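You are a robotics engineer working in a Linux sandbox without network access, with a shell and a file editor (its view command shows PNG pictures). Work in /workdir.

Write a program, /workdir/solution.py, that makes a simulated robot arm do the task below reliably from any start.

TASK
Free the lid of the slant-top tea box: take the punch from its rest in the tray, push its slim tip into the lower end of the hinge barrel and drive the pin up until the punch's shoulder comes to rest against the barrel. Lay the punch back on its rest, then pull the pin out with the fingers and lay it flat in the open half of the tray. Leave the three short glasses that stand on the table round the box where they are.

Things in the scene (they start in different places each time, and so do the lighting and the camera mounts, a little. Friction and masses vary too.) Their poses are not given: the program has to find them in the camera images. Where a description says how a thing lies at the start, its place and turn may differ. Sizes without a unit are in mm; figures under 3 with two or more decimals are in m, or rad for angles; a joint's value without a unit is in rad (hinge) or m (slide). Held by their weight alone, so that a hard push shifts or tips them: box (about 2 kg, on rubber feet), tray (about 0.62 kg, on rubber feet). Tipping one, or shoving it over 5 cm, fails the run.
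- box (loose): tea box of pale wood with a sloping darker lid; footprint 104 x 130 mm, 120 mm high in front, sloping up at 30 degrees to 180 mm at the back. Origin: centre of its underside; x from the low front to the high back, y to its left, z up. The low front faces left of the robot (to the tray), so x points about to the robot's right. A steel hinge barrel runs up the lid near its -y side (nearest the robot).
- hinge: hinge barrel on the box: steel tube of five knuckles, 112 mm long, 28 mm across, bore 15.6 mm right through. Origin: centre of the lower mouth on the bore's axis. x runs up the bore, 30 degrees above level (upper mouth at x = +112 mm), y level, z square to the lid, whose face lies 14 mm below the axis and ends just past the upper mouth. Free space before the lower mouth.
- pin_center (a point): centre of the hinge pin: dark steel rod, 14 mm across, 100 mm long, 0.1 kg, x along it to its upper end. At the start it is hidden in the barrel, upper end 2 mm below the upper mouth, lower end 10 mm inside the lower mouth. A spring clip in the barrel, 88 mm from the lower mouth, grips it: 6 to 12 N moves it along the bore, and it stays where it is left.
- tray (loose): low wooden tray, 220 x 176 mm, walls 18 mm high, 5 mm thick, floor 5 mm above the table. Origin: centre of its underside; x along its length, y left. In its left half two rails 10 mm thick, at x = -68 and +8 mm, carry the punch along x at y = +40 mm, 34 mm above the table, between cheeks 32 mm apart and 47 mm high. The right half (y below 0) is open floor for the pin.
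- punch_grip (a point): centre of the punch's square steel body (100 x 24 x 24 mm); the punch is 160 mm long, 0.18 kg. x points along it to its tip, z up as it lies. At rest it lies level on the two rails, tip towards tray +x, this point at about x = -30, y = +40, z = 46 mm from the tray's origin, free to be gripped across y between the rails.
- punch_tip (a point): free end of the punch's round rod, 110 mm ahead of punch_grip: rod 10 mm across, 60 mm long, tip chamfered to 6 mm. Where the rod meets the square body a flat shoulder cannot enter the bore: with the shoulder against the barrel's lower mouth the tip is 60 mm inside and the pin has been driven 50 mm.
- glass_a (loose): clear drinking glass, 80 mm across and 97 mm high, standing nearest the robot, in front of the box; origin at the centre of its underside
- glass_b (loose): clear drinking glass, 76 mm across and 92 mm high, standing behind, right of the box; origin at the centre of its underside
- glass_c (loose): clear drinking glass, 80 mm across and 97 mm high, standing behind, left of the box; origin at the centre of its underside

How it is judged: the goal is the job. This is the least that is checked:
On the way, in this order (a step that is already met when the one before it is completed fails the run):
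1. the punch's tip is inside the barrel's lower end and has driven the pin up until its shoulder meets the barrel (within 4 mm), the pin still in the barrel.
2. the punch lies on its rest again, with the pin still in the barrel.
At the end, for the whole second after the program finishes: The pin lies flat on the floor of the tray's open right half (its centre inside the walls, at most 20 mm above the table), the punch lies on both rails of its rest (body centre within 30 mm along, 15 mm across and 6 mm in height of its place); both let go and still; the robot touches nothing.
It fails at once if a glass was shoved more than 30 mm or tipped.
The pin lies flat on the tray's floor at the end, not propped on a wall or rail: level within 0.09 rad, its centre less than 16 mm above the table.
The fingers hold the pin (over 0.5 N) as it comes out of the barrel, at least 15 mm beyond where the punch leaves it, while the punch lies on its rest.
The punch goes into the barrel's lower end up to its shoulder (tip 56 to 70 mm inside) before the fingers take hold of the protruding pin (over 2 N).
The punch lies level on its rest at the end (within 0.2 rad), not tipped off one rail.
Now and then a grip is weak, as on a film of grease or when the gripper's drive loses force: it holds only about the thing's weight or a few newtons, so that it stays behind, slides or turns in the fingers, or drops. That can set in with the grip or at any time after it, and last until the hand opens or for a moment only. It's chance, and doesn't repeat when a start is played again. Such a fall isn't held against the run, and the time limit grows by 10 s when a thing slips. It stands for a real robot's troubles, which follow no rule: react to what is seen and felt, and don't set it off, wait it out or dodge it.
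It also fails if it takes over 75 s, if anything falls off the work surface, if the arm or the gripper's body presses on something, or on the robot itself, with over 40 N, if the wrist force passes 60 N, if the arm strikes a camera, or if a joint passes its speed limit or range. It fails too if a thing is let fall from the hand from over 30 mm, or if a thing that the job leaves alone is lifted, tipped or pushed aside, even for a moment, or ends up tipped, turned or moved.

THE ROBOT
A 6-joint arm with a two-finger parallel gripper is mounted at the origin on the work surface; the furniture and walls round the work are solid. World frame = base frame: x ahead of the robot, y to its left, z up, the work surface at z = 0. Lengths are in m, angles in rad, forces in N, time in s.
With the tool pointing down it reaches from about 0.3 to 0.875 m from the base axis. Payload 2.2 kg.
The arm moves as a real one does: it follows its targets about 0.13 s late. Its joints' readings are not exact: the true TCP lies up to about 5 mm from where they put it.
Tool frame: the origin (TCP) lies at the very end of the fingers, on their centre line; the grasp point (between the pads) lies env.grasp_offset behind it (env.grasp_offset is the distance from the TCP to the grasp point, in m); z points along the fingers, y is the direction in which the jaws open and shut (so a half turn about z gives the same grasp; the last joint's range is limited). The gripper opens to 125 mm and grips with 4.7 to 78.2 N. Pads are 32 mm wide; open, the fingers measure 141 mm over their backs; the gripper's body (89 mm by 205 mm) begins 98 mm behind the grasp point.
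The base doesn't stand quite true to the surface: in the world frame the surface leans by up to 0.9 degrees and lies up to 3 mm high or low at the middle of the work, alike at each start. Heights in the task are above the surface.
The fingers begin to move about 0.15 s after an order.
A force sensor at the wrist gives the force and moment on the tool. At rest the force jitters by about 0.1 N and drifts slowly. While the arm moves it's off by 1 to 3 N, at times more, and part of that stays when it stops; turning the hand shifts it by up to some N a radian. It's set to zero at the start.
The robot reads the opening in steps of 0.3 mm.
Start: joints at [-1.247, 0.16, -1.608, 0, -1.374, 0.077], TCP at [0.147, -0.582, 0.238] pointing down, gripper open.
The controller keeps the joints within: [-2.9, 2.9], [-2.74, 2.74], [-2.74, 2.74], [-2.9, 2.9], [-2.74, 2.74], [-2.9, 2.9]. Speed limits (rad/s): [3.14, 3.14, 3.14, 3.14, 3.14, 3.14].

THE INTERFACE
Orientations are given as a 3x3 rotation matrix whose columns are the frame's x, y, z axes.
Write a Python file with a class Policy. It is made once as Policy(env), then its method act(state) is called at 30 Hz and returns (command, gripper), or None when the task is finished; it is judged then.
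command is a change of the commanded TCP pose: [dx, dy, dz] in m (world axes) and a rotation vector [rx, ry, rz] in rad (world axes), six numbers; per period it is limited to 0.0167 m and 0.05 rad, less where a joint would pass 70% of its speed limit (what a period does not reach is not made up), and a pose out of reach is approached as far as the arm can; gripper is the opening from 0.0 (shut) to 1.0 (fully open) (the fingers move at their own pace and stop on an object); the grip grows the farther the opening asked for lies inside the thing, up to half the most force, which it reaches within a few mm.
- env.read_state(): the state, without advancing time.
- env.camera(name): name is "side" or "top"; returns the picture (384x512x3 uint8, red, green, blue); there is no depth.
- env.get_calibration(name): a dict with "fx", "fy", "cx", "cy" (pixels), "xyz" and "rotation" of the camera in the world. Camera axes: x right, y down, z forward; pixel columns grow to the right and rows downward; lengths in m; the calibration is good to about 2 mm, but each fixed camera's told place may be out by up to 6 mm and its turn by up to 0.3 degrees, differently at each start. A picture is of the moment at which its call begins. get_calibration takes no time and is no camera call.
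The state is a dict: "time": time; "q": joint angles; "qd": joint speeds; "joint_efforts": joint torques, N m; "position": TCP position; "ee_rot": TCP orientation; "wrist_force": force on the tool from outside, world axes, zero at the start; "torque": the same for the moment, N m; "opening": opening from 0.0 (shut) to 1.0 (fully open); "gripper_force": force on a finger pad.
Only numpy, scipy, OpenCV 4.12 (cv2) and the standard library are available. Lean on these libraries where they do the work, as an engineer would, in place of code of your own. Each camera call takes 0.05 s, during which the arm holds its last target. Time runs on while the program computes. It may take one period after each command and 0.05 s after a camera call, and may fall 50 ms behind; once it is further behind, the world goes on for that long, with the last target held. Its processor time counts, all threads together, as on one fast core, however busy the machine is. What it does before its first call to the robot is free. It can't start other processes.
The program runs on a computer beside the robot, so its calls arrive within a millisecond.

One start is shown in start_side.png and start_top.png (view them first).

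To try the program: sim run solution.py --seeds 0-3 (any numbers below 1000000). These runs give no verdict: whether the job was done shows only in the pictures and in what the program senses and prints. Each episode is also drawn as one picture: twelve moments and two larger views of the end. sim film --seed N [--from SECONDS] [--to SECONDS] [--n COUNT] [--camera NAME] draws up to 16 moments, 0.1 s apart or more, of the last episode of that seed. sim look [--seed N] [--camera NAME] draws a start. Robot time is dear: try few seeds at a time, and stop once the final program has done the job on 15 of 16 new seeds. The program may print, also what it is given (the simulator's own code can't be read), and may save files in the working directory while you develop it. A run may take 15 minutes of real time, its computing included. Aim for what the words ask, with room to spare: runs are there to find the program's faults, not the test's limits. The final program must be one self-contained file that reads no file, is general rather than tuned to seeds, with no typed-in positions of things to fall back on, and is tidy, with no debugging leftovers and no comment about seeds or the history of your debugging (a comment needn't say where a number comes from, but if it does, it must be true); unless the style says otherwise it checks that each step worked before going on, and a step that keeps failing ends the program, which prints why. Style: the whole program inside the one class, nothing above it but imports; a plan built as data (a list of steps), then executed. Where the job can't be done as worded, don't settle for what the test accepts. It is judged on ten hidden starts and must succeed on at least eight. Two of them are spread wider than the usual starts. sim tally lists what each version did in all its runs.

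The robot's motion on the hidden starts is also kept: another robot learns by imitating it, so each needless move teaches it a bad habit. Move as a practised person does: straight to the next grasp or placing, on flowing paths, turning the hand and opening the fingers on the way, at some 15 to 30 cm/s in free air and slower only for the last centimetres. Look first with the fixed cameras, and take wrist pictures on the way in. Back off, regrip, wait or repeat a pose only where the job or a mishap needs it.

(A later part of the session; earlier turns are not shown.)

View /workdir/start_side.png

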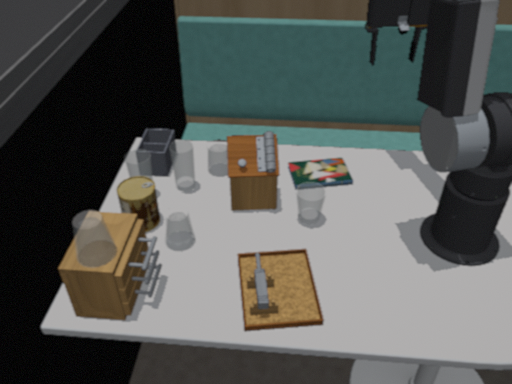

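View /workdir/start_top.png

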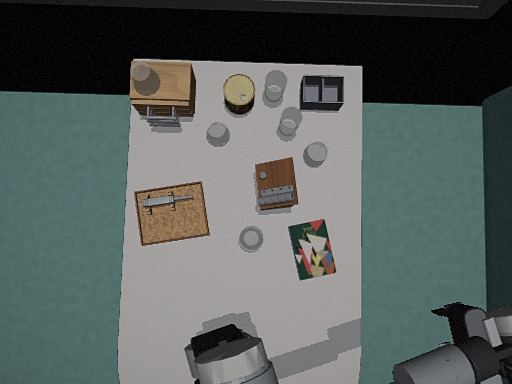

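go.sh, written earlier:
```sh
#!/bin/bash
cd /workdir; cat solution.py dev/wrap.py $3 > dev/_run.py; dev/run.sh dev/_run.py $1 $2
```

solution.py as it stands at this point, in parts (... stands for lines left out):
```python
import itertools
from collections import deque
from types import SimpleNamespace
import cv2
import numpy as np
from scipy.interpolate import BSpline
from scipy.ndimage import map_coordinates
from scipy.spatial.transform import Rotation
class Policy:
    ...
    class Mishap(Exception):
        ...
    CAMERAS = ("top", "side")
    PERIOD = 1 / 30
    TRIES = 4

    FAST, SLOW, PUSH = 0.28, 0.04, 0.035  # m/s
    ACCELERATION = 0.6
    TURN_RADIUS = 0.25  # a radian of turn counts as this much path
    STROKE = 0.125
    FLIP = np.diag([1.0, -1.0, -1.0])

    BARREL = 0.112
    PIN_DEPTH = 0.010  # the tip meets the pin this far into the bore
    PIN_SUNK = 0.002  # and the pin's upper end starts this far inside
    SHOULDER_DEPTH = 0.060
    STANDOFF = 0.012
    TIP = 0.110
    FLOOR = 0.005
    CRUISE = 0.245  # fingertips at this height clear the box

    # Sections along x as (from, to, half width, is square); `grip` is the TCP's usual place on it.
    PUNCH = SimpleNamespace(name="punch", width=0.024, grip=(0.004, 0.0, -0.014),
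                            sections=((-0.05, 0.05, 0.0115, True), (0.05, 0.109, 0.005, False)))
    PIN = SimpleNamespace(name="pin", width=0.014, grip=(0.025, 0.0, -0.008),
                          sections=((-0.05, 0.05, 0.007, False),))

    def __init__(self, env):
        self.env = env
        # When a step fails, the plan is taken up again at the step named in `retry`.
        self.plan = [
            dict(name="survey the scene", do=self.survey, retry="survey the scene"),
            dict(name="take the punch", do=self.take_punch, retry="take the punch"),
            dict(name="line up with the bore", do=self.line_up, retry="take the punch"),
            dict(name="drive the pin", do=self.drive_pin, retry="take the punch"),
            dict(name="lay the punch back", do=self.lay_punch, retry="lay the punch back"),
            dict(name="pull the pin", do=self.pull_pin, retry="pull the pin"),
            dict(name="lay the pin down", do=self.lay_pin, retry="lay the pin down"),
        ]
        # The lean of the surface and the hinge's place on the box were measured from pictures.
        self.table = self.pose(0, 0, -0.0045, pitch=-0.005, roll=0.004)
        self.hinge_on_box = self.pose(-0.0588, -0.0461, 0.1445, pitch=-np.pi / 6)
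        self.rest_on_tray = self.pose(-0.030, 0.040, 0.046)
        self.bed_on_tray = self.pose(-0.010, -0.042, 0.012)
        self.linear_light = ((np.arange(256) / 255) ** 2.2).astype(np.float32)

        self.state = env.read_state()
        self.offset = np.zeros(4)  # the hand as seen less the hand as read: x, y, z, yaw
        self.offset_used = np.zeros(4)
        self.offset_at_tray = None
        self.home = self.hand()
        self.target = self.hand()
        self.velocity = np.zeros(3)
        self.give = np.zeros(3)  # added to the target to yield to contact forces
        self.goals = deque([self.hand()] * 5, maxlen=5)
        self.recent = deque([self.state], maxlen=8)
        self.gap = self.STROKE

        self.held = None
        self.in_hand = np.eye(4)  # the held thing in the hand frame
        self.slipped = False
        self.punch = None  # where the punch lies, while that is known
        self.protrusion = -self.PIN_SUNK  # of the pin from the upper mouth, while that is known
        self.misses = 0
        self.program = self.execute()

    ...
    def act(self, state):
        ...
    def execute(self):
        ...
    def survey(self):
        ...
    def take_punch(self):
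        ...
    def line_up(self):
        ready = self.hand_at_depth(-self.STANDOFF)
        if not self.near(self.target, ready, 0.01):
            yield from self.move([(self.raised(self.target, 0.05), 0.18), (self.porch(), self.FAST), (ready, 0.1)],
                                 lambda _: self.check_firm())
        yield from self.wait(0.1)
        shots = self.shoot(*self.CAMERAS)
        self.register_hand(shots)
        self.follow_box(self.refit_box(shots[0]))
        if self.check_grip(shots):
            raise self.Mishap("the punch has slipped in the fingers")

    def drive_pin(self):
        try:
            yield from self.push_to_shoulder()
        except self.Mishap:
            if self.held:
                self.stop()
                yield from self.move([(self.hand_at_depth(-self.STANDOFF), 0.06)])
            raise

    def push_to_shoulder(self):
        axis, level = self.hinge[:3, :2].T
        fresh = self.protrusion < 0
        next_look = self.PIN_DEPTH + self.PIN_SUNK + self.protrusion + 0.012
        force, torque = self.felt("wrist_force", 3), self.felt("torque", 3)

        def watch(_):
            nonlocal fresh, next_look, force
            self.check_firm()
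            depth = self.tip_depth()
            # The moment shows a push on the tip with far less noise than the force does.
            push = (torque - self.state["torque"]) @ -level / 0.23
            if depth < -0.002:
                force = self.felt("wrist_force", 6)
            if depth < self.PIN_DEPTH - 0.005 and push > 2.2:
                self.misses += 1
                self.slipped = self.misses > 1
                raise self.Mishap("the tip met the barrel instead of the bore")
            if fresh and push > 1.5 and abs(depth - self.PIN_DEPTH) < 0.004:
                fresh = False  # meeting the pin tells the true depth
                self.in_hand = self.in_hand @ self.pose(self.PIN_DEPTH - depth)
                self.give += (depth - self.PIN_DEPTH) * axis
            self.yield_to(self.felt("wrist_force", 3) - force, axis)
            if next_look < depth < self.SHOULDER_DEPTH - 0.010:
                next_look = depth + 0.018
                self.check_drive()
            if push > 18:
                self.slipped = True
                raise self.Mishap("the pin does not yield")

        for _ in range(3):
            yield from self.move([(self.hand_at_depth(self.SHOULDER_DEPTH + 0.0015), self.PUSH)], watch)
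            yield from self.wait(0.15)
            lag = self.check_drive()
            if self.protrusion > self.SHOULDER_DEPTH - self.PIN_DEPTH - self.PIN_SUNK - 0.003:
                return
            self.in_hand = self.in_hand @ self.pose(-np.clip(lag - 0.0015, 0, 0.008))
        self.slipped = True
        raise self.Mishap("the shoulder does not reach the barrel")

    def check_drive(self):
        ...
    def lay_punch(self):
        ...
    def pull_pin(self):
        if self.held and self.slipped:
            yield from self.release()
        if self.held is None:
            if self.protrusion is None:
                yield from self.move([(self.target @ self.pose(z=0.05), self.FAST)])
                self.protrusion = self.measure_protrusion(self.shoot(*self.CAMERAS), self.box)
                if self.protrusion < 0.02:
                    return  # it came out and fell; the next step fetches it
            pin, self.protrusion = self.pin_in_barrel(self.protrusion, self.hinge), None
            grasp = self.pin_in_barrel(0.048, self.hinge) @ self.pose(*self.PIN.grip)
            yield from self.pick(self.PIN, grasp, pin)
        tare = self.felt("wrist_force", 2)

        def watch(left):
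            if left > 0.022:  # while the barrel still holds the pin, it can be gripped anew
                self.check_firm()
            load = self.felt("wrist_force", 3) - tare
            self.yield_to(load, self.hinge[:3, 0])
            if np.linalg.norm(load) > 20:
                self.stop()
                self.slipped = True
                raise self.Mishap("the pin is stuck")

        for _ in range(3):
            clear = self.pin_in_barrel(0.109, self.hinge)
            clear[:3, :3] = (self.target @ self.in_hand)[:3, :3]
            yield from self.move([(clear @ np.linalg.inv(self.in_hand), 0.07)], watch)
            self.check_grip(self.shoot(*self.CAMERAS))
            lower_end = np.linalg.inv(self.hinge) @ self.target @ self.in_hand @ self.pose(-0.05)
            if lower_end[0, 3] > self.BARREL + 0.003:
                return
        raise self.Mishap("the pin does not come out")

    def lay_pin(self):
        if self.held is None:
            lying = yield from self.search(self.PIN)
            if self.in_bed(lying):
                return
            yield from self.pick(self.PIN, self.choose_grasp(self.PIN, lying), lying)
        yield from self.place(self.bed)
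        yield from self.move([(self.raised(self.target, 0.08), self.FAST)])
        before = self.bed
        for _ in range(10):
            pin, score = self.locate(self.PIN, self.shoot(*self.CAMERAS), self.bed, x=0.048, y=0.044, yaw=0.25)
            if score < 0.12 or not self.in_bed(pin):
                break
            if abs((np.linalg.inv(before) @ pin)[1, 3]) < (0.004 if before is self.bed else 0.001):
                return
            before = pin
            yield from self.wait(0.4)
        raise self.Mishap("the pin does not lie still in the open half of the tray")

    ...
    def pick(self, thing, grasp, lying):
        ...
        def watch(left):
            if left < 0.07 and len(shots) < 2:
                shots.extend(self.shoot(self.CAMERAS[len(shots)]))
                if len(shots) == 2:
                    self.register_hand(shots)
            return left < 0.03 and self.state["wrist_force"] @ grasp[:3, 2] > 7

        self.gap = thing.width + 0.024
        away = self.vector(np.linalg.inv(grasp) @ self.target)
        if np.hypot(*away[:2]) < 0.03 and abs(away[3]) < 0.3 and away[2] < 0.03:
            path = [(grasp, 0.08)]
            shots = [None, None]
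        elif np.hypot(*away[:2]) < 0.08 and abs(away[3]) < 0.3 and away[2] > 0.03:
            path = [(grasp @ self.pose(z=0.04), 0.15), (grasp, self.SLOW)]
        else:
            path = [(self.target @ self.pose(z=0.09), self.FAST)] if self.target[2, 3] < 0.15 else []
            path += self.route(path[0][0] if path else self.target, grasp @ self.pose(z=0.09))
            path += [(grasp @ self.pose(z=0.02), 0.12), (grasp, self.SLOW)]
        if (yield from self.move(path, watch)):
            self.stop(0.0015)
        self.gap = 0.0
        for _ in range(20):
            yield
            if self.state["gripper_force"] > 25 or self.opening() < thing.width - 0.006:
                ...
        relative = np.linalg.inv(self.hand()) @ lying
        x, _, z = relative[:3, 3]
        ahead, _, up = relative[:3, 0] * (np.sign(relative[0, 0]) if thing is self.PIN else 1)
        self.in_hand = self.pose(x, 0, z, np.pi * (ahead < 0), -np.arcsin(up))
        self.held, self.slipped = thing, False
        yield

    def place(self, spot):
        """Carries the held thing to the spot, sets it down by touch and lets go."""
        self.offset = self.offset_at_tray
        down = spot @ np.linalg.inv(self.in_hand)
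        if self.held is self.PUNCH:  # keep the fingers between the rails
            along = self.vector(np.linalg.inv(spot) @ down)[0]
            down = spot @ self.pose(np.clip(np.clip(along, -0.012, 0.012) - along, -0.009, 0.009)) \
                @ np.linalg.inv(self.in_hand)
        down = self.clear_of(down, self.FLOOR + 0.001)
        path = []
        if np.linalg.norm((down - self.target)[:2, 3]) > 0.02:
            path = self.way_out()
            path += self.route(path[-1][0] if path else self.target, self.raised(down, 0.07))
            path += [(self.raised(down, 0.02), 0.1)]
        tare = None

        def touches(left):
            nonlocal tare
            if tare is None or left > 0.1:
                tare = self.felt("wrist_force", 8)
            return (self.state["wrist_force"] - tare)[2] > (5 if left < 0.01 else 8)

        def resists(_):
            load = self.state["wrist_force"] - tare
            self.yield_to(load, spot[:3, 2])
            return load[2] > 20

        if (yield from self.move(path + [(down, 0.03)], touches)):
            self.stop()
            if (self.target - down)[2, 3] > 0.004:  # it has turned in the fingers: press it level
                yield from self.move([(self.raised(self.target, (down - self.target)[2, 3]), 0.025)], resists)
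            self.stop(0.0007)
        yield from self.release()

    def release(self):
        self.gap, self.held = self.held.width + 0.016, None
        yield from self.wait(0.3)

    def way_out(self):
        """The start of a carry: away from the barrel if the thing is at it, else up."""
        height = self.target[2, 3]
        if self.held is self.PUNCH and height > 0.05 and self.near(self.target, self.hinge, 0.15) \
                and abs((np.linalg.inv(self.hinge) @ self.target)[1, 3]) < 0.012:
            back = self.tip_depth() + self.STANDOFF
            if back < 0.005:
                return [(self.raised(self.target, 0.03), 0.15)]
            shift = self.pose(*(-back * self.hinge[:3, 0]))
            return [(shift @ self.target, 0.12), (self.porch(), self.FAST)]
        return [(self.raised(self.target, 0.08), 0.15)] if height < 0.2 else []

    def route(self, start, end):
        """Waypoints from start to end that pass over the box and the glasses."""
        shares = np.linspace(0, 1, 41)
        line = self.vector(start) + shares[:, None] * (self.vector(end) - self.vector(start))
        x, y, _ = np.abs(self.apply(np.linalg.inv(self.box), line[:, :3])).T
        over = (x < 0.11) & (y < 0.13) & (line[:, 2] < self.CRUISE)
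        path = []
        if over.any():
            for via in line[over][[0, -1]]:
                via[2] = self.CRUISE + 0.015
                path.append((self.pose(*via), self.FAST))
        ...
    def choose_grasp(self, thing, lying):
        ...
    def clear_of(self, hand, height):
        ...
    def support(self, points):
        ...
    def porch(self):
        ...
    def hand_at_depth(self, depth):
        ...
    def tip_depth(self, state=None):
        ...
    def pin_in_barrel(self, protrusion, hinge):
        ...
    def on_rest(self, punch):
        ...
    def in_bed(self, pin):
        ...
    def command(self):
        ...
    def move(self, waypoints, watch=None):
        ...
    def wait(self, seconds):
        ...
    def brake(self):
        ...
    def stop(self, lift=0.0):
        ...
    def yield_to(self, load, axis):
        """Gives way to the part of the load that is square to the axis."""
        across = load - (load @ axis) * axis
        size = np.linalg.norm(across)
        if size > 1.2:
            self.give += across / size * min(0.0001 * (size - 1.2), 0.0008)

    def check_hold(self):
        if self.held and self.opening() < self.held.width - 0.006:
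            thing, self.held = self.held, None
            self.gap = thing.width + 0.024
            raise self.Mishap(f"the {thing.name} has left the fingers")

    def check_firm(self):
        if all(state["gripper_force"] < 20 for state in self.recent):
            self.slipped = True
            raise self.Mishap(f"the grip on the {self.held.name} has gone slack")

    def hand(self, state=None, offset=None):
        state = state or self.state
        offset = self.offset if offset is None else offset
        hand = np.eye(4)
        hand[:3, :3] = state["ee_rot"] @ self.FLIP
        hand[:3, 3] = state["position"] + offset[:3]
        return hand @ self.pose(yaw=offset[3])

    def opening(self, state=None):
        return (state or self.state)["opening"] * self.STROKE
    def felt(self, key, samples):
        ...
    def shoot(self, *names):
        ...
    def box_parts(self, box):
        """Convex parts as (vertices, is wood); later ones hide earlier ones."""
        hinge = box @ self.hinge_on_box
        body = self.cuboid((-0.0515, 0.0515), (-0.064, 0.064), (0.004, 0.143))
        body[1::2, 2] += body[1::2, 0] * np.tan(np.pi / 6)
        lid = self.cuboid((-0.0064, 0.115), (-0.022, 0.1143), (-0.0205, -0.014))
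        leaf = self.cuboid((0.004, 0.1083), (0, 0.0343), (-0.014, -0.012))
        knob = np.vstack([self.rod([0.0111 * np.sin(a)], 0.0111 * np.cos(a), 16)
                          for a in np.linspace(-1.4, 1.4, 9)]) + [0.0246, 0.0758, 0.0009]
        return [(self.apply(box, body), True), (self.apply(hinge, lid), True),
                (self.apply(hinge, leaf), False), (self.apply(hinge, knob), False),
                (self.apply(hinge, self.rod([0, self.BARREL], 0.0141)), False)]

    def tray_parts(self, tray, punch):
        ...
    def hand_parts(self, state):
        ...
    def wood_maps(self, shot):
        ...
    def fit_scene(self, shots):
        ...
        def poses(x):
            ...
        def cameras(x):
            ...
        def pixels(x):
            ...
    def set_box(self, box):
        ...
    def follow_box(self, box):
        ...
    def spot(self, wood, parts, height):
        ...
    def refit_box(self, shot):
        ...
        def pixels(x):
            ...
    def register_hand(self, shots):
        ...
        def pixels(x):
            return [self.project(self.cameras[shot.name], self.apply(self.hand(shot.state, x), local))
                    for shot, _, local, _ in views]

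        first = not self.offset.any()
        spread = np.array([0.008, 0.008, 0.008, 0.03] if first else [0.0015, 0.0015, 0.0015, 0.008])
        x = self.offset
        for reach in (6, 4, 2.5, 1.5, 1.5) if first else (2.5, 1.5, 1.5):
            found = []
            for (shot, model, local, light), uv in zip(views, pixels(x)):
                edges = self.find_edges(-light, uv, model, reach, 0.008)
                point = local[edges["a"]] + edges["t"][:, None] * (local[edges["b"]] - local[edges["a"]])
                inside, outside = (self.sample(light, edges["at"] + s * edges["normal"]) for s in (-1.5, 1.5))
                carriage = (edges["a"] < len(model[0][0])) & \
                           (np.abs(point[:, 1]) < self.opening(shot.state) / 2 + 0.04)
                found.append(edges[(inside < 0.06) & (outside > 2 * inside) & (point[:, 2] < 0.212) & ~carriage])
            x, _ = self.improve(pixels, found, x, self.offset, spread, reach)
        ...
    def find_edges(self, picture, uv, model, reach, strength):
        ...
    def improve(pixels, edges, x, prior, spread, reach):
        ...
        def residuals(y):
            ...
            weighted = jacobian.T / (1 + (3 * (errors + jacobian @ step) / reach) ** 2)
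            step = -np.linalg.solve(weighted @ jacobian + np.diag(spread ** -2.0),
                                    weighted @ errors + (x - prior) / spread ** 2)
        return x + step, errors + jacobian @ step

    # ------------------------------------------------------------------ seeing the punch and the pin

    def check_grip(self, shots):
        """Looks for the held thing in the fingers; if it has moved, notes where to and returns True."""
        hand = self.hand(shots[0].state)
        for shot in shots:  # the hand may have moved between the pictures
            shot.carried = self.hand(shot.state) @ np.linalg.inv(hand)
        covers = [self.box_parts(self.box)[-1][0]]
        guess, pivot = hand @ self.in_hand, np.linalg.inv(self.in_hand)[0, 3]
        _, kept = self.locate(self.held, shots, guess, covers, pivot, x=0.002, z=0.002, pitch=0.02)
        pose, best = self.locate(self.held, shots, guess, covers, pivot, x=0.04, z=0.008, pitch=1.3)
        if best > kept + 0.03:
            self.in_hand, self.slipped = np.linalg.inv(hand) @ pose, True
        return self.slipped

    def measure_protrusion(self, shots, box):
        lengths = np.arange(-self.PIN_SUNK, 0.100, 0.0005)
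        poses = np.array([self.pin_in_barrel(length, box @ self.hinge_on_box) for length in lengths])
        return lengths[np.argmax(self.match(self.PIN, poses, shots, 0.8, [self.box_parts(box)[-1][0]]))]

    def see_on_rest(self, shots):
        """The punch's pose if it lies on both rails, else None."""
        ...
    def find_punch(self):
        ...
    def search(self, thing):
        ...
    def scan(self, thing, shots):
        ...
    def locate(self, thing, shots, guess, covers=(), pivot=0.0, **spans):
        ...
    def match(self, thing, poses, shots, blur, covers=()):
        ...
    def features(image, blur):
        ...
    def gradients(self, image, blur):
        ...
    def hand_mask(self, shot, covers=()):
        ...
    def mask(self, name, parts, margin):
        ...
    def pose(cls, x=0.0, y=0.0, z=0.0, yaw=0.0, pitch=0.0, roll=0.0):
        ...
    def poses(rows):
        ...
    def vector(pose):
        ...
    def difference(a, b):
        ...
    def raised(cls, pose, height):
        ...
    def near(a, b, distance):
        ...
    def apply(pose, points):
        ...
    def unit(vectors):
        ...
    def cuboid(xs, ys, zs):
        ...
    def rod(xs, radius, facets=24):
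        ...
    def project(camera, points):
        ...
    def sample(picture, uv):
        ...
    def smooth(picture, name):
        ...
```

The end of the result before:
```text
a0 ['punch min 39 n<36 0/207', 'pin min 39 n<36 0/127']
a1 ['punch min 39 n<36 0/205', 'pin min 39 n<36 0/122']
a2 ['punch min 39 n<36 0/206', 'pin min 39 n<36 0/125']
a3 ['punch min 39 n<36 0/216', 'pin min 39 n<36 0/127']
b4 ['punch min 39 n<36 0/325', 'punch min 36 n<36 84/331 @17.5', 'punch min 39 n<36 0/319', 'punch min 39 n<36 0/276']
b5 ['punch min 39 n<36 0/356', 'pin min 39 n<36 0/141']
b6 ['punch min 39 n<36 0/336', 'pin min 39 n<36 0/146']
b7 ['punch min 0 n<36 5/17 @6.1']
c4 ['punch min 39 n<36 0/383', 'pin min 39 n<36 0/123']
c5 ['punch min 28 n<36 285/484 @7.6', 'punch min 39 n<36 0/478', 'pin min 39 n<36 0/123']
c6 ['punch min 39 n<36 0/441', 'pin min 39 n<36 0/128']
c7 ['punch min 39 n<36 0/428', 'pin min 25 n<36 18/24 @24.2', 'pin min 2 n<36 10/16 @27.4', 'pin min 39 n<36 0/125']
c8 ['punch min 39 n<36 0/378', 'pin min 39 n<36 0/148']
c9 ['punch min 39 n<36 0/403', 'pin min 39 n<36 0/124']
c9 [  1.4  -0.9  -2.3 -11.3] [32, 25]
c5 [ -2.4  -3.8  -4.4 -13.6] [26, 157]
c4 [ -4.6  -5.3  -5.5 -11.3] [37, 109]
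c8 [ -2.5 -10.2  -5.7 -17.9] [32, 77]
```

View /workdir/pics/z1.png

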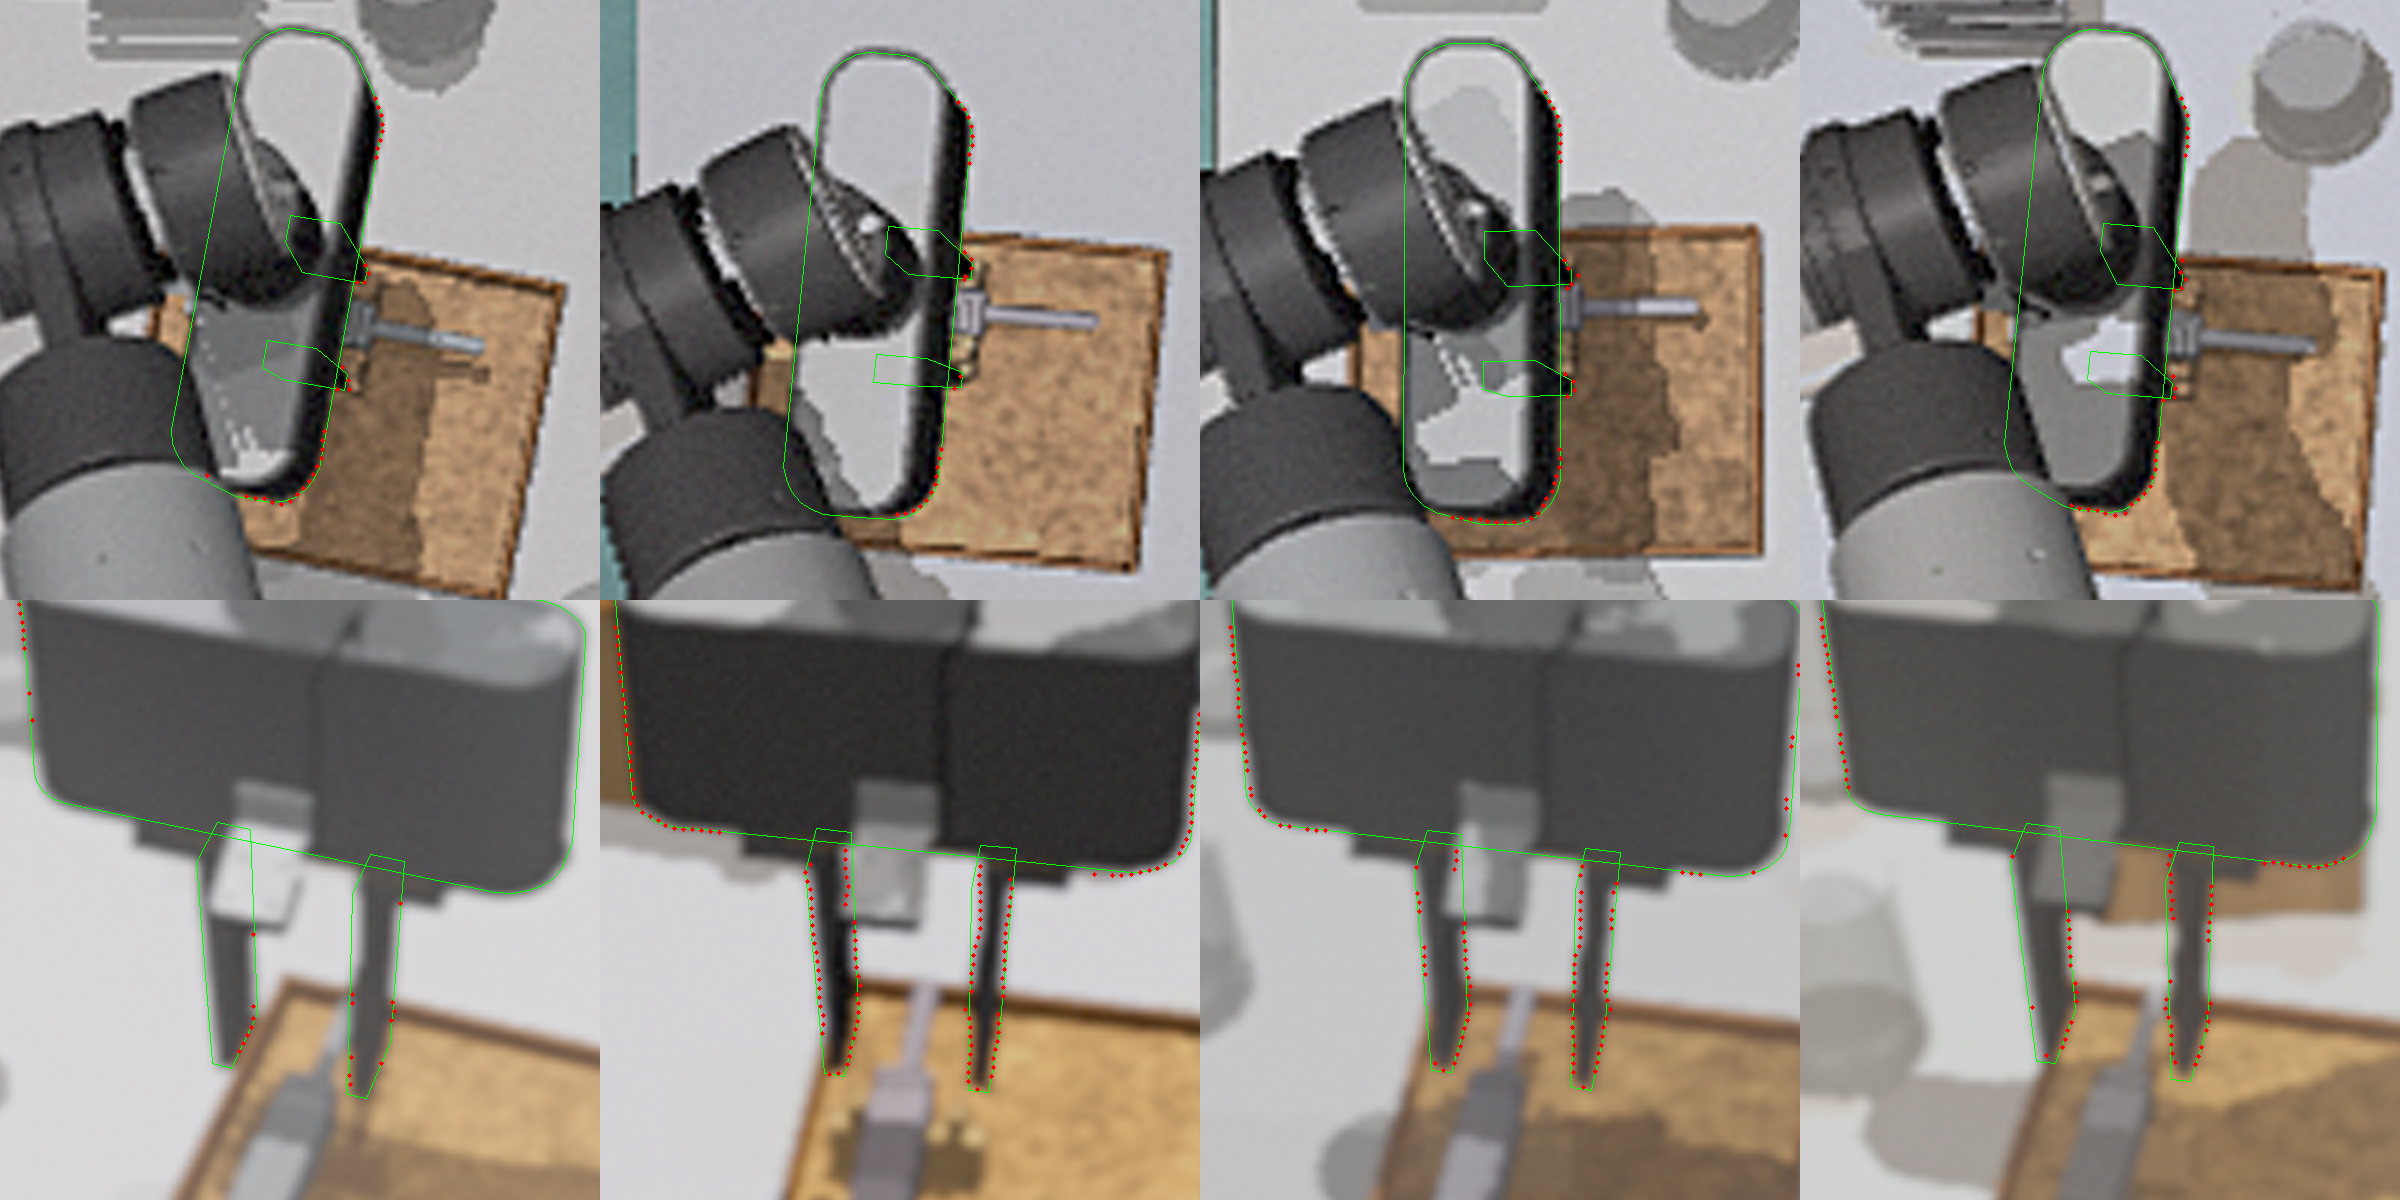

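```bash
cd /workdir; cat > dev/ed.py <<'E'
class Ed:
    def __init__(s,f='/workdir/solution.py'): s.f=f;s.s=open(f).read()
    def between(s,a,b,new):
        i=s.s.index(a);j=s.s.index(b,i);s.s=s.s[:i]+new+s.s[j:]
    def rep(s,a,b):
        assert s.s.count(a)==1,(a,s.s.count(a));s.s=s.s.replace(a,b)
    def save(s): open(s.f,'w').write(s.s)
E
python3 - <<'E'
import sys;sys.path.insert(0,'dev')
from ed import Ed
e=Ed();rep,between=e.rep,e.between
rep("self.pose(-0.0588, -0.0461, 0.1445, pitch","self.pose(-0.0584, -0.0448, 0.1439, pitch")
rep("were measured from pictures.","were measured beforehand.")
rep("(-0.022, 0.1143), (-0.0205, -0.014)","(-0.0233, 0.113), (-0.0198, -0.0133)")
rep("(0, 0.0343), (-0.014, -0.012)","(0, 0.033), (-0.0133, -0.0113)")
rep("[0.0246, 0.0758, 0.0009]","[0.0246, 0.0745, 0.0016]")
rep("grip=(0.025, 0.0, -0.008)","grip=(0.025, 0.0, -0.006)")
rep('''                found.append(edges[(inside < 0.06) & (outside > 2 * inside) & (point[:, 2] < 0.212) & ~carriage])
''','''                black = 1.6 * np.percentile(inside, 25) + 0.025 if len(inside) else 0
                found.append(edges[(inside < black) & (outside > 1.6 * inside) & (point[:, 2] < 0.212) & ~carriage])
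''')
between("    def check_hold(self):","    def hand(self",'''    def check_hold(self):
        """Notes a dip in the pads' force, the sign of a slip, and raises if the thing is gone."""
        if not self.held:
            return
        if self.opening() < self.held.width - 0.006:
            thing, self.held = self.held, None
            self.gap = thing.width + 0.024
            raise self.Mishap(f"the {thing.name} has left the fingers")
        if all(state["gripper_force"] < self.FIRM for state in list(self.recent)[-3:]):
            self.slipped = True

    def require_firm(self, _=None):
        if self.slipped:
            raise self.Mishap(f"the {self.held.name} slips in the fingers")

''')
rep("    STROKE = 0.125\n","    STROKE = 0.125\n    FIRM = 37.0  # N on a pad; a sound grip gives half the gripper's most\n")
rep('''                                 lambda _: self.check_firm())''','''                                 self.require_firm)''')
rep('''        if self.check_grip(shots):
            raise self.Mishap("the punch has slipped in the fingers")
''','''        self.check_grip(shots)
        self.require_firm()
''')
rep('''            self.check_firm()
            depth = self.tip_depth()
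''','''            depth = self.tip_depth()
            if depth < self.SHOULDER_DEPTH - 0.003:
                self.require_firm()
''')
rep("self.SHOULDER_DEPTH + 0.0015), self.PUSH","self.SHOULDER_DEPTH + 0.0012), self.PUSH")
rep("self.PIN_SUNK - 0.003:","self.PIN_SUNK - 0.0035:")
rep('''            if self.state["gripper_force"] > 25 or''','''            if self.state["gripper_force"] > self.FIRM or''')
between("        if self.held and self.slipped:\n            yield from self.release()","    def lay_pin(self)",'''        if self.held:
            yield from self.release()
        if self.protrusion is None:
            yield from self.move([(self.target @ self.pose(z=0.05), self.FAST)])
            self.protrusion = self.measure_protrusion(self.shoot(*self.CAMERAS), self.box)
            if self.protrusion < 0.02:
                return  # it came out and fell; the next step fetches it
        pin, self.protrusion = self.pin_in_barrel(self.protrusion, self.hinge), None
        grasp = self.pin_in_barrel(0.048, self.hinge) @ self.pose(*self.PIN.grip)
        yield from self.pick(self.PIN, grasp, pin)
        axis, tare = self.hinge[:3, 0], self.felt("wrist_force", 2)

        def inside(hand):
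            """How much of the pin is still in the barrel."""
            return self.BARREL - (np.linalg.inv(self.hinge) @ hand @ self.in_hand @ self.pose(-0.05))[0, 3]

        def along(distance):
            return self.pose(*(distance * axis)) @ self.target

        def watch(_):
            load = self.felt("wrist_force", 3) - tare
            self.yield_to(load, axis)
            # While the barrel still holds the pin, it can be let go and gripped anew.
            return np.linalg.norm(load) > 20 or self.slipped and inside(self.hand()) > 0.014

        for _ in range(3):
            if (yield from self.move([(along(inside(self.target) + 0.009), 0.07)], watch)):
                self.stop()
                yield from self.move([(along(min(0.0, inside(self.target) - 0.02)), self.SLOW)])
                raise self.Mishap("the pin does not follow the fingers")
            self.check_grip(self.shoot(*self.CAMERAS))
            if inside(self.target) < -0.003:
                return
        raise self.Mishap("the pin does not come out")

''')
between("    def place(self, spot):","    def release(self):",'''    def place(self, spot):
        """Carries the held thing to the spot, sets it down by touch and lets go."""
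        self.offset = self.offset_at_tray
        if self.slipped and self.held is self.PUNCH:
            height = (self.target - self.hand_for(spot))[2, 3]
            yield from self.carry(self.raised(self.hand_for(spot), np.clip(height, 0.0, 0.03)), 0.1)
            self.check_grip(self.shoot(*self.CAMERAS))
        down = self.hand_for(spot)
        tare = yield from self.carry(down, 0.025)

        def load():
            return self.state["wrist_force"] - tare

        def resists(_):
            self.yield_to(load(), spot[:3, 2])
            return load()[2] > 18

        height = (self.target - down)[2, 3]
        if height > 0.005:  # it has turned in the fingers and one end has landed: press it level
            if (yield from self.move([(self.raised(self.target, -height), 0.025)], resists)):
                self.stop()
        yield from self.wait(0.1)
        for _ in range(12):  # fingertips that press on the floor would stick and flick the thing
            if load()[2] < 4:
                break
            self.target = self.raised(self.target, 0.0003)
            yield
        yield from self.release()

    def hand_for(self, spot):
        """The hand pose that lays the held thing on the spot."""
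        if self.held is self.PUNCH:  # the fingers must fit between the rails
            along = np.linalg.inv(self.in_hand)[0, 3]
            spot = spot @ self.pose(np.clip(np.clip(along, -0.012, 0.012) - along, -0.009, 0.009))
        return self.clear_of(spot @ np.linalg.inv(self.in_hand), self.FLOOR + 0.0005)

    def carry(self, end, speed):
        """Brings the hand down onto a pose unless it touches sooner; returns the force before that."""
        path = []
        if np.linalg.norm((end - self.target)[:2, 3]) > 0.03:
            path = self.way_out()
            path += self.route(path[-1][0] if path else self.target, self.raised(end, 0.07))
            path += [(self.raised(end, 0.02), 0.1)]
        tare = self.felt("wrist_force", 8)

        def touches(left):
            nonlocal tare
            if left > 0.1:
                tare = self.felt("wrist_force", 8)
            return left < 0.1 and (self.state["wrist_force"] - tare)[2] > (5 if left < 0.01 else 7)

        if (yield from self.move(path + [(end, speed)], touches)):
            self.stop()
        return tare

''')
between("    def check_grip(self, shots):","    def measure_protrusion",'''    def check_grip(self, shots):
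        """Looks for the held thing in the fingers and, if it has clearly moved, notes where to."""
        hand = self.hand(shots[0].state)
        for shot in shots:  # the hand may have moved between the pictures
            shot.carried = self.hand(shot.state) @ np.linalg.inv(hand)
        covers = [self.box_parts(self.box)[-1][0]]
        guess, pivot = hand @ self.in_hand, np.linalg.inv(self.in_hand)[0, 3]
        _, best = self.locate(self.held, shots, guess, covers, pivot, x=0.003, z=0.002)
        doubts = [dict(x=0.036), dict(x=0.036, z=0.008, pitch=0.56)]
        for spans in doubts if self.slipped and self.held is self.PUNCH else doubts[:1]:
            pose, score = self.locate(self.held, shots, guess, covers, pivot, **spans)
            if score > best + (0.03 if "pitch" in spans or not self.slipped else 0.005):
                self.in_hand, self.slipped, best = np.linalg.inv(hand) @ pose, True, score

''')
e.save()
E
cat > dev/inj.py <<'E'
_P=Policy
class Policy(_P):
    # fault injection for testing the recovery: the mode is picked from the box's position
    def inject(s):
        if not hasattr(s,'hinge'): return
        if not hasattr(s,'mode'):
            import os
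            for i,m in enumerate(MODES):
                try: os.mkdir('/workdir/data/lock_%d'%i);s.mode=m;break
                except FileExistsError: pass
            print('MODE',s.mode);s.n=0;s.t0=None
        tag,delay,gap,ticks=s.mode
        if s.t0 is None and s.tag.startswith(tag) and s.held: s.t0=s.state['time'];s.w=s.held.width
        if s.t0 is not None and s.state['time']>s.t0+delay and s.n<ticks and s.held:
            s.n+=1;return (s.w+gap)/.125
        if s.n and not s.held: s.n=999
E
cat > dev/modes.py <<'E'
MODES=[('line',0.9,.004,6),('line',1.4,.004,6),('lay_pin',0.0,.004,6),('lay_pin',1.0,.004,6),('lay_pin',0.5,-.0002,12),('lay_punch',0.9,.004,6)]
E
rm -rf data/lock_*; dev/go.sh 10-15 d "dev/modes.py dev/inj.py" | grep -v -e drawn -e pkl -e '   box'
```

```text
seed 10: ran (50.87 s, 0.67 s of it while the program computed)
  peaks (forces smoothed over 0.04 s; joint_speed as a share of its limit): {'wrist_N': 9.42, 'joint_speed': 0.3}
  printed:
    0.00 survey the scene
    MODE ('line', 0.9, 0.004, 6)
    0.22 take the punch
       offset [ -2.1  -0.4  -5.2 -13.6]
    5.12 line up with the bore
    6.3 s: could not line up with the bore: the punch slips in the fingers
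    6.48 take the punch
    6.5 s: could not take the punch: the punch has left the fingers
    6.52 take the punch
       locate punch xyyaw [-19.   2.   0. -60.   0.] -0.055
       locate punch xzpitch [  -6.   -0.  -10.   -0. -320.] -0.048
       locate punch xypitch [ 25.1  -3.5  12.7  -0.  170. ] -0.158
       locate punch xyyaw [-1.  -2.   0.  52.5  0. ] 0.301
       locate punch xyzyawpitch [  0.   0. -15.  -0.  20.] 0.301
       locate punch xyyaw [ 3. -4.  0. 75.  0.] 0.071
       locate punch xyzyawpitch [ -2.5   0.5 -20.   -7.5 -20. ] 0.076
       locate punch xyyaw [12.5 -2.   0.  52.5  0. ] 0.301
       locate punch xyzyawpitch [ -0.5   0.  -15.   -0.   20. ] 0.301
       offset [ -2.5  -0.1  -5.4 -10.4]
       locate punch xyyaw [ 0.5 -0.5  0.   7.5  0. ] 0.179
       locate punch xzpitch [ 0.   0.   0.5  0.  60. ] 0.182
    19.80 line up with the bore
       offset [ -2.6  -1.2  -4.6 -15.3]
       locate punch x [ 2. -0.  0. -0.  0.] 0.073
    22.03 drive the pin
    26.12 take the punch
       locate punch xz [ 3.  0. -2.  0.  0.] 0.134
       locate punch x [3. 0. 0. 0. 0.] 0.132
       locate punch xzpitch [  4.   -0.   -1.5   0.  -90. ] 0.135
       locate punch xyyaw [ 3.  -1.   0.   7.5  0. ] 0.182
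       locate punch xzpitch [  0.   -0.    0.5   0.  -10. ] 0.182
    31.42 line up with the bore
       offset [ -2.7  -1.2  -4.7 -15.9]
       locate punch x [ 0.5  0.   0.  -0.   0. ] 0.073
    33.65 drive the pin
    36.15 lay the punch back
       locate punch xyyaw [ 0.  -0.5  0.   7.5  0. ] 0.17
       locate punch xzpitch [  0.   0.  -6.   0. 200.] 0.178
    39.43 pull the pin
       offset [ -2.2  -0.9  -4.4 -13.1]
       locate pin xz [-1.5  0.  -2.   0.   0. ] 0.085
       locate pin x [-3.  0. -0.  0.  0.] 0.084
    44.33 lay the pin down
       locate pin xyyaw [ 1.  -8.5  0.  -7.5  0. ] 0.245
       locate pin xyyaw [ 1.5 -8.  -0.  -7.5  0. ] 0.243
    49.4 s: the punch is on its rest and the pin lies in the tray.
seed 11: ran (30.89 s, 0.71 s of it while the program computed)
  peaks (forces smoothed over 0.04 s; joint_speed as a share of its limit): {'wrist_N': 40.63, 'joint_speed': 0.38}
  printed:
    0.00 survey the scene
    MODE ('lay_pin', 0.0, 0.004, 6)
    0.25 take the punch
       offset [ -1.4  -5.5  -4.9 -12.9]
    4.88 line up with the bore
       offset [ -1.3  -5.8  -4.5 -13. ]
       locate punch x [0. 0. 0. 0. 0.] 0.089
    6.75 drive the pin
    9.35 lay the punch back
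       locate punch xyyaw [ 1.5  0.5  0.  -7.5  0. ] 0.211
       locate punch xzpitch [ -1.5   0.   -4.   -0.  150. ] 0.216
    12.37 pull the pin
       offset [ -1.1  -3.3  -3.5 -12.4]
       locate pin xz [-2.  0. -1. -0.  0.] 0.088
       locate pin x [-3.  0.  0. -0.  0.] 0.087
    16.83 lay the pin down
    17.4 s: could not lay the pin down: the pin has left the fingers
    17.57 lay the pin down
       locate pin xyyaw [ 7.5 -1.5  0.   7.5  0. ] 0.074
       locate pin xyzyawpitch [ -0.5  -3.5   9.  -22.5 240. ] 0.181
       locate pin xyyaw [ 16.   -3.    0.  -37.5   0. ] 0.111
       locate pin xyzyawpitch [ -12.    1.    9.   30. -180.] 0.167
       locate pin xyyaw [-3.  -0.5  0.   7.5  0. ] 0.158
       locate pin xyzyawpitch [   3.    -2.5    6.5  -22.5 -230. ] 0.227
       locate pin xyyaw [ 16.   -3.5   0.  112.5   0. ] 0.073
       locate pin xyzyawpitch [ -9.5  -1.5  19.5 -45.  -10. ] 0.15
       locate pin xyyaw [ 16.   -3.    0.  -37.5   0. ] 0.113
       locate pin xyzyawpitch [ -12.     1.     9.5   30.  -200. ] 0.165
       locate pin xyyaw [-3.  -0.5  0.   7.5  0. ] 0.16
       locate pin xyzyawpitch [   3.    -2.5    6.5  -22.5 -230. ] 0.229
       offset [ -1.1  -5.9  -3.4 -12. ]
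       locate pin xyyaw [  3.5   2.5   0.  -15.    0. ] 0.149
    29.4 s: the punch is on its rest and the pin lies in the tray.
seed 12: ran (39.21 s, 0.62 s of it while the program computed)
  peaks (forces smoothed over 0.04 s; joint_speed as a share of its limit): {'wrist_N': 6.76, 'joint_speed': 0.35}
  printed:
    0.00 survey the scene
    MODE ('line', 1.4, 0.004, 6)
    0.23 take the punch
       offset [ -2.3  -1.6  -5.8 -10.3]
    5.36 line up with the bore
    7.0 s: could not line up with the bore: the punch slips in the fingers
    7.12 take the punch
    7.2 s: could not take the punch: the punch has left the fingers
    7.22 take the punch
       locate punch xyyaw [  1.   -2.5   0.  -60.    0. ] 0.008
       locate punch xzpitch [ 6.   0.  -3.5 -0.  60. ] 0.032
       locate punch xypitch [-24.   -4.   -1.5   0.  -20. ] -0.072
       locate punch xyyaw [  2.5   3.    0.  -22.5   0. ] 0.185
       locate punch xyzyawpitch [ -1.  -3.  -3.  60. 290.] 0.234
       locate punch xyyaw [ 4.5 -1.   0.  45.   0. ] 0.125
       locate punch xyzyawpitch [   4.5    1.   -19.5   52.5 -370. ] 0.159
       locate punch xyyaw [ 0.  -5.5  0.  75.   0. ] 0.106
       locate punch xyzyawpitch [  11.5   -1.   -16.5   -0.  -140. ] 0.111
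       offset [ -3.4  -1.5  -7.3 -11. ]
       locate punch xyyaw [ 1.5 -2.  -0.  -0.   0. ] 0.218
       locate punch xzpitch [-1.5 -0.  -1.5 -0.  60. ] 0.221
    20.62 line up with the bore
       offset [ -2.6  -2.7  -4.5 -13. ]
       locate punch x [-0.5  0.   0.  -0.   0. ] 0.078
    22.59 drive the pin
    25.19 lay the punch back
       locate punch xyyaw [ 3. -1.  0. 15.  0.] 0.218
       locate punch xzpitch [ -3.   0.  -5.   0. 210.] 0.226
    28.71 pull the pin
       offset [ -2.9  -1.2  -4.2 -11.9]
       locate pin xz [-3.   0.   1.5 -0.   0. ] 0.118
       locate pin x [-3.5  0.   0.  -0.   0. ] 0.117
    33.38 lay the pin down
       locate pin xyyaw [ 0.5 -0.5  0.  -7.5  0. ] 0.284
    37.7 s: the punch is on its rest and the pin lies in the tray.
seed 13: ran (33.14 s, 0.76 s of it while the program computed)
  peaks (forces smoothed over 0.04 s; joint_speed as a share of its limit): {'wrist_N': 6.32, 'joint_speed': 0.3}
  printed:
    0.00 survey the scene
    MODE ('lay_pin', 1.0, 0.004, 6)
    0.23 take the punch
       offset [ -2.7  -4.1  -4.  -11.4]
    5.13 line up with the bore
       offset [ -2.9  -5.   -3.1 -11.5]
       locate punch x [-2.  0.  0. -0.  0.] 0.083
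    7.17 drive the pin
    9.77 lay the punch back
       locate punch xyyaw [ 2.5  0.  -0.  -0.   0. ] 0.213
       locate punch xzpitch [  0.   0.  -6.  -0. 140.] 0.217
    12.92 pull the pin
       offset [ -3.1  -3.9  -3.3 -11. ]
       locate pin xz [-2.5  0.   1.5 -0.   0. ] 0.118
       locate pin x [-2.5  0.   0.  -0.   0. ] 0.117
    17.62 lay the pin down
    19.1 s: could not lay the pin down: the pin has left the fingers
    19.32 lay the pin down
       locate pin xyyaw [  1.5   0.5   0.  -30.    0. ] 0.472
       locate pin xyzyawpitch [  0.    0.  -16.    7.5  90. ] 0.482
       locate pin xyyaw [-11.    0.5   0.  -30.    0. ] 0.472
       locate pin xyzyawpitch [  0.   -0.  -16.5   7.5  90. ] 0.482
       locate pin xyyaw [-11.  -1.   0.  75.   0.] 0.159
       locate pin xyzyawpitch [  12.    -3.5   10.   -60.  -310. ] 0.19
       locate pin xyyaw [  1.5   0.5   0.  -30.    0. ] 0.472
       locate pin xyzyawpitch [  0.    0.  -16.    7.5  90. ] 0.482
       locate pin xyyaw [-11.    0.5   0.  -30.    0. ] 0.472
       locate pin xyzyawpitch [  0.   -0.  -16.5   7.5  90. ] 0.482
       locate pin xyyaw [-10.5  -0.5   0.   67.5   0. ] 0.156
       locate pin xyzyawpitch [  12.   -4.    9.  -60. -310.] 0.196
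       offset [-4.2 -4.3 -5.2 -8.8]
       locate pin xyyaw [  0.   -1.5   0.  -15.    0. ] 0.329
    31.6 s: the punch is on its rest and the pin lies in the tray.
seed 14: ran (24.05 s, 0.1 s of it while the program computed)
  peaks (forces smoothed over 0.04 s; joint_speed as a share of its limit): {'wrist_N': 15.8, 'joint_speed': 0.27}
  printed:
    0.00 survey the scene
    MODE ('lay_pin', 0.5, -0.0002, 12)
    0.23 take the punch
       offset [  0.2  -1.4  -4.3 -12.9]
    5.10 line up with the bore
       offset [ -0.   -2.4  -3.8 -12.1]
       locate punch x [-3.  0. -0.  0.  0.] 0.123
    7.27 drive the pin
    9.87 lay the punch back
       locate punch xyyaw [ 2.5  1.  -0.   0.   0. ] 0.204
       locate punch xzpitch [  0.5  -0.    1.   -0.  -70. ] 0.204
    13.12 pull the pin
       offset [  0.5  -1.2  -3.8 -13. ]
       locate pin xz [2. 0. 2. 0. 0.] 0.113
       locate pin x [ 1.  0. -0.  0.  0.] 0.111
    17.98 lay the pin down
       locate pin xyyaw [ 2.5  0.5 -0.   7.5  0. ] 0.294
    22.6 s: the punch is on its rest and the pin lies in the tray.
seed 15: ran (34.88 s, 0.56 s of it while the program computed)
  peaks (forces smoothed over 0.04 s; joint_speed as a share of its limit): {'wrist_N': 5.8, 'joint_speed': 0.32}
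  printed:
    0.00 survey the scene
    MODE ('lay_punch', 0.9, 0.004, 6)
    0.25 take the punch
       offset [ -3.9  -2.8  -5.  -10.6]
    5.12 line up with the bore
       offset [ -3.3  -2.1  -5.  -12.7]
       locate punch x [1.5 0.  0.  0.  0. ] 0.1
    7.28 drive the pin
    9.88 lay the punch back
    11.2 s: could not lay the punch back: the punch has left the fingers
    11.43 lay the punch back
       locate punch xyyaw [ 1.   5.  -0.  52.5  0. ] -0.01
       locate punch xzpitch [ 0.  0.  8.  0. 70.] 0.005
       locate punch xypitch [  22.3   -0.5  -16.4    0.  -220. ] -0.085
       locate punch xyyaw [ 5.5 -4.5  0.  52.5  0. ] 0.086
       locate punch xyzyawpitch [  0.    2.5  -2.5 -30.  190. ] 0.083
       locate punch xyyaw [2.  2.5 0.  0.  0. ] 0.143
       locate punch xyzyawpitch [ -2.   0. -19.  60. 280.] 0.132
       locate punch xyyaw [16. -4.  0. 60.  0.] 0.072
       locate punch xyzyawpitch [  9.5   2.5   4.5 -45.  270. ] 0.088
       offset [ -3.8  -1.7  -4.  -15. ]
       locate punch xyyaw [-1.5  0.5  0.  -0.   0. ] 0.234
       locate punch xzpitch [-0.5  0.  -1.  -0.  70. ] 0.236
    24.29 pull the pin
       offset [ -3.1  -0.   -4.2 -12.3]
       locate pin xz [-3.  -0.   1.5 -0.   0. ] 0.11
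       locate pin x [-3. -0.  0. -0.  0.] 0.109
    28.96 lay the pin down
       locate pin xyyaw [ -3.5  -2.5   0.  -22.5   0. ] 0.264
    33.3 s: the punch is on its rest and the pin lies in the tray.
6 run
```

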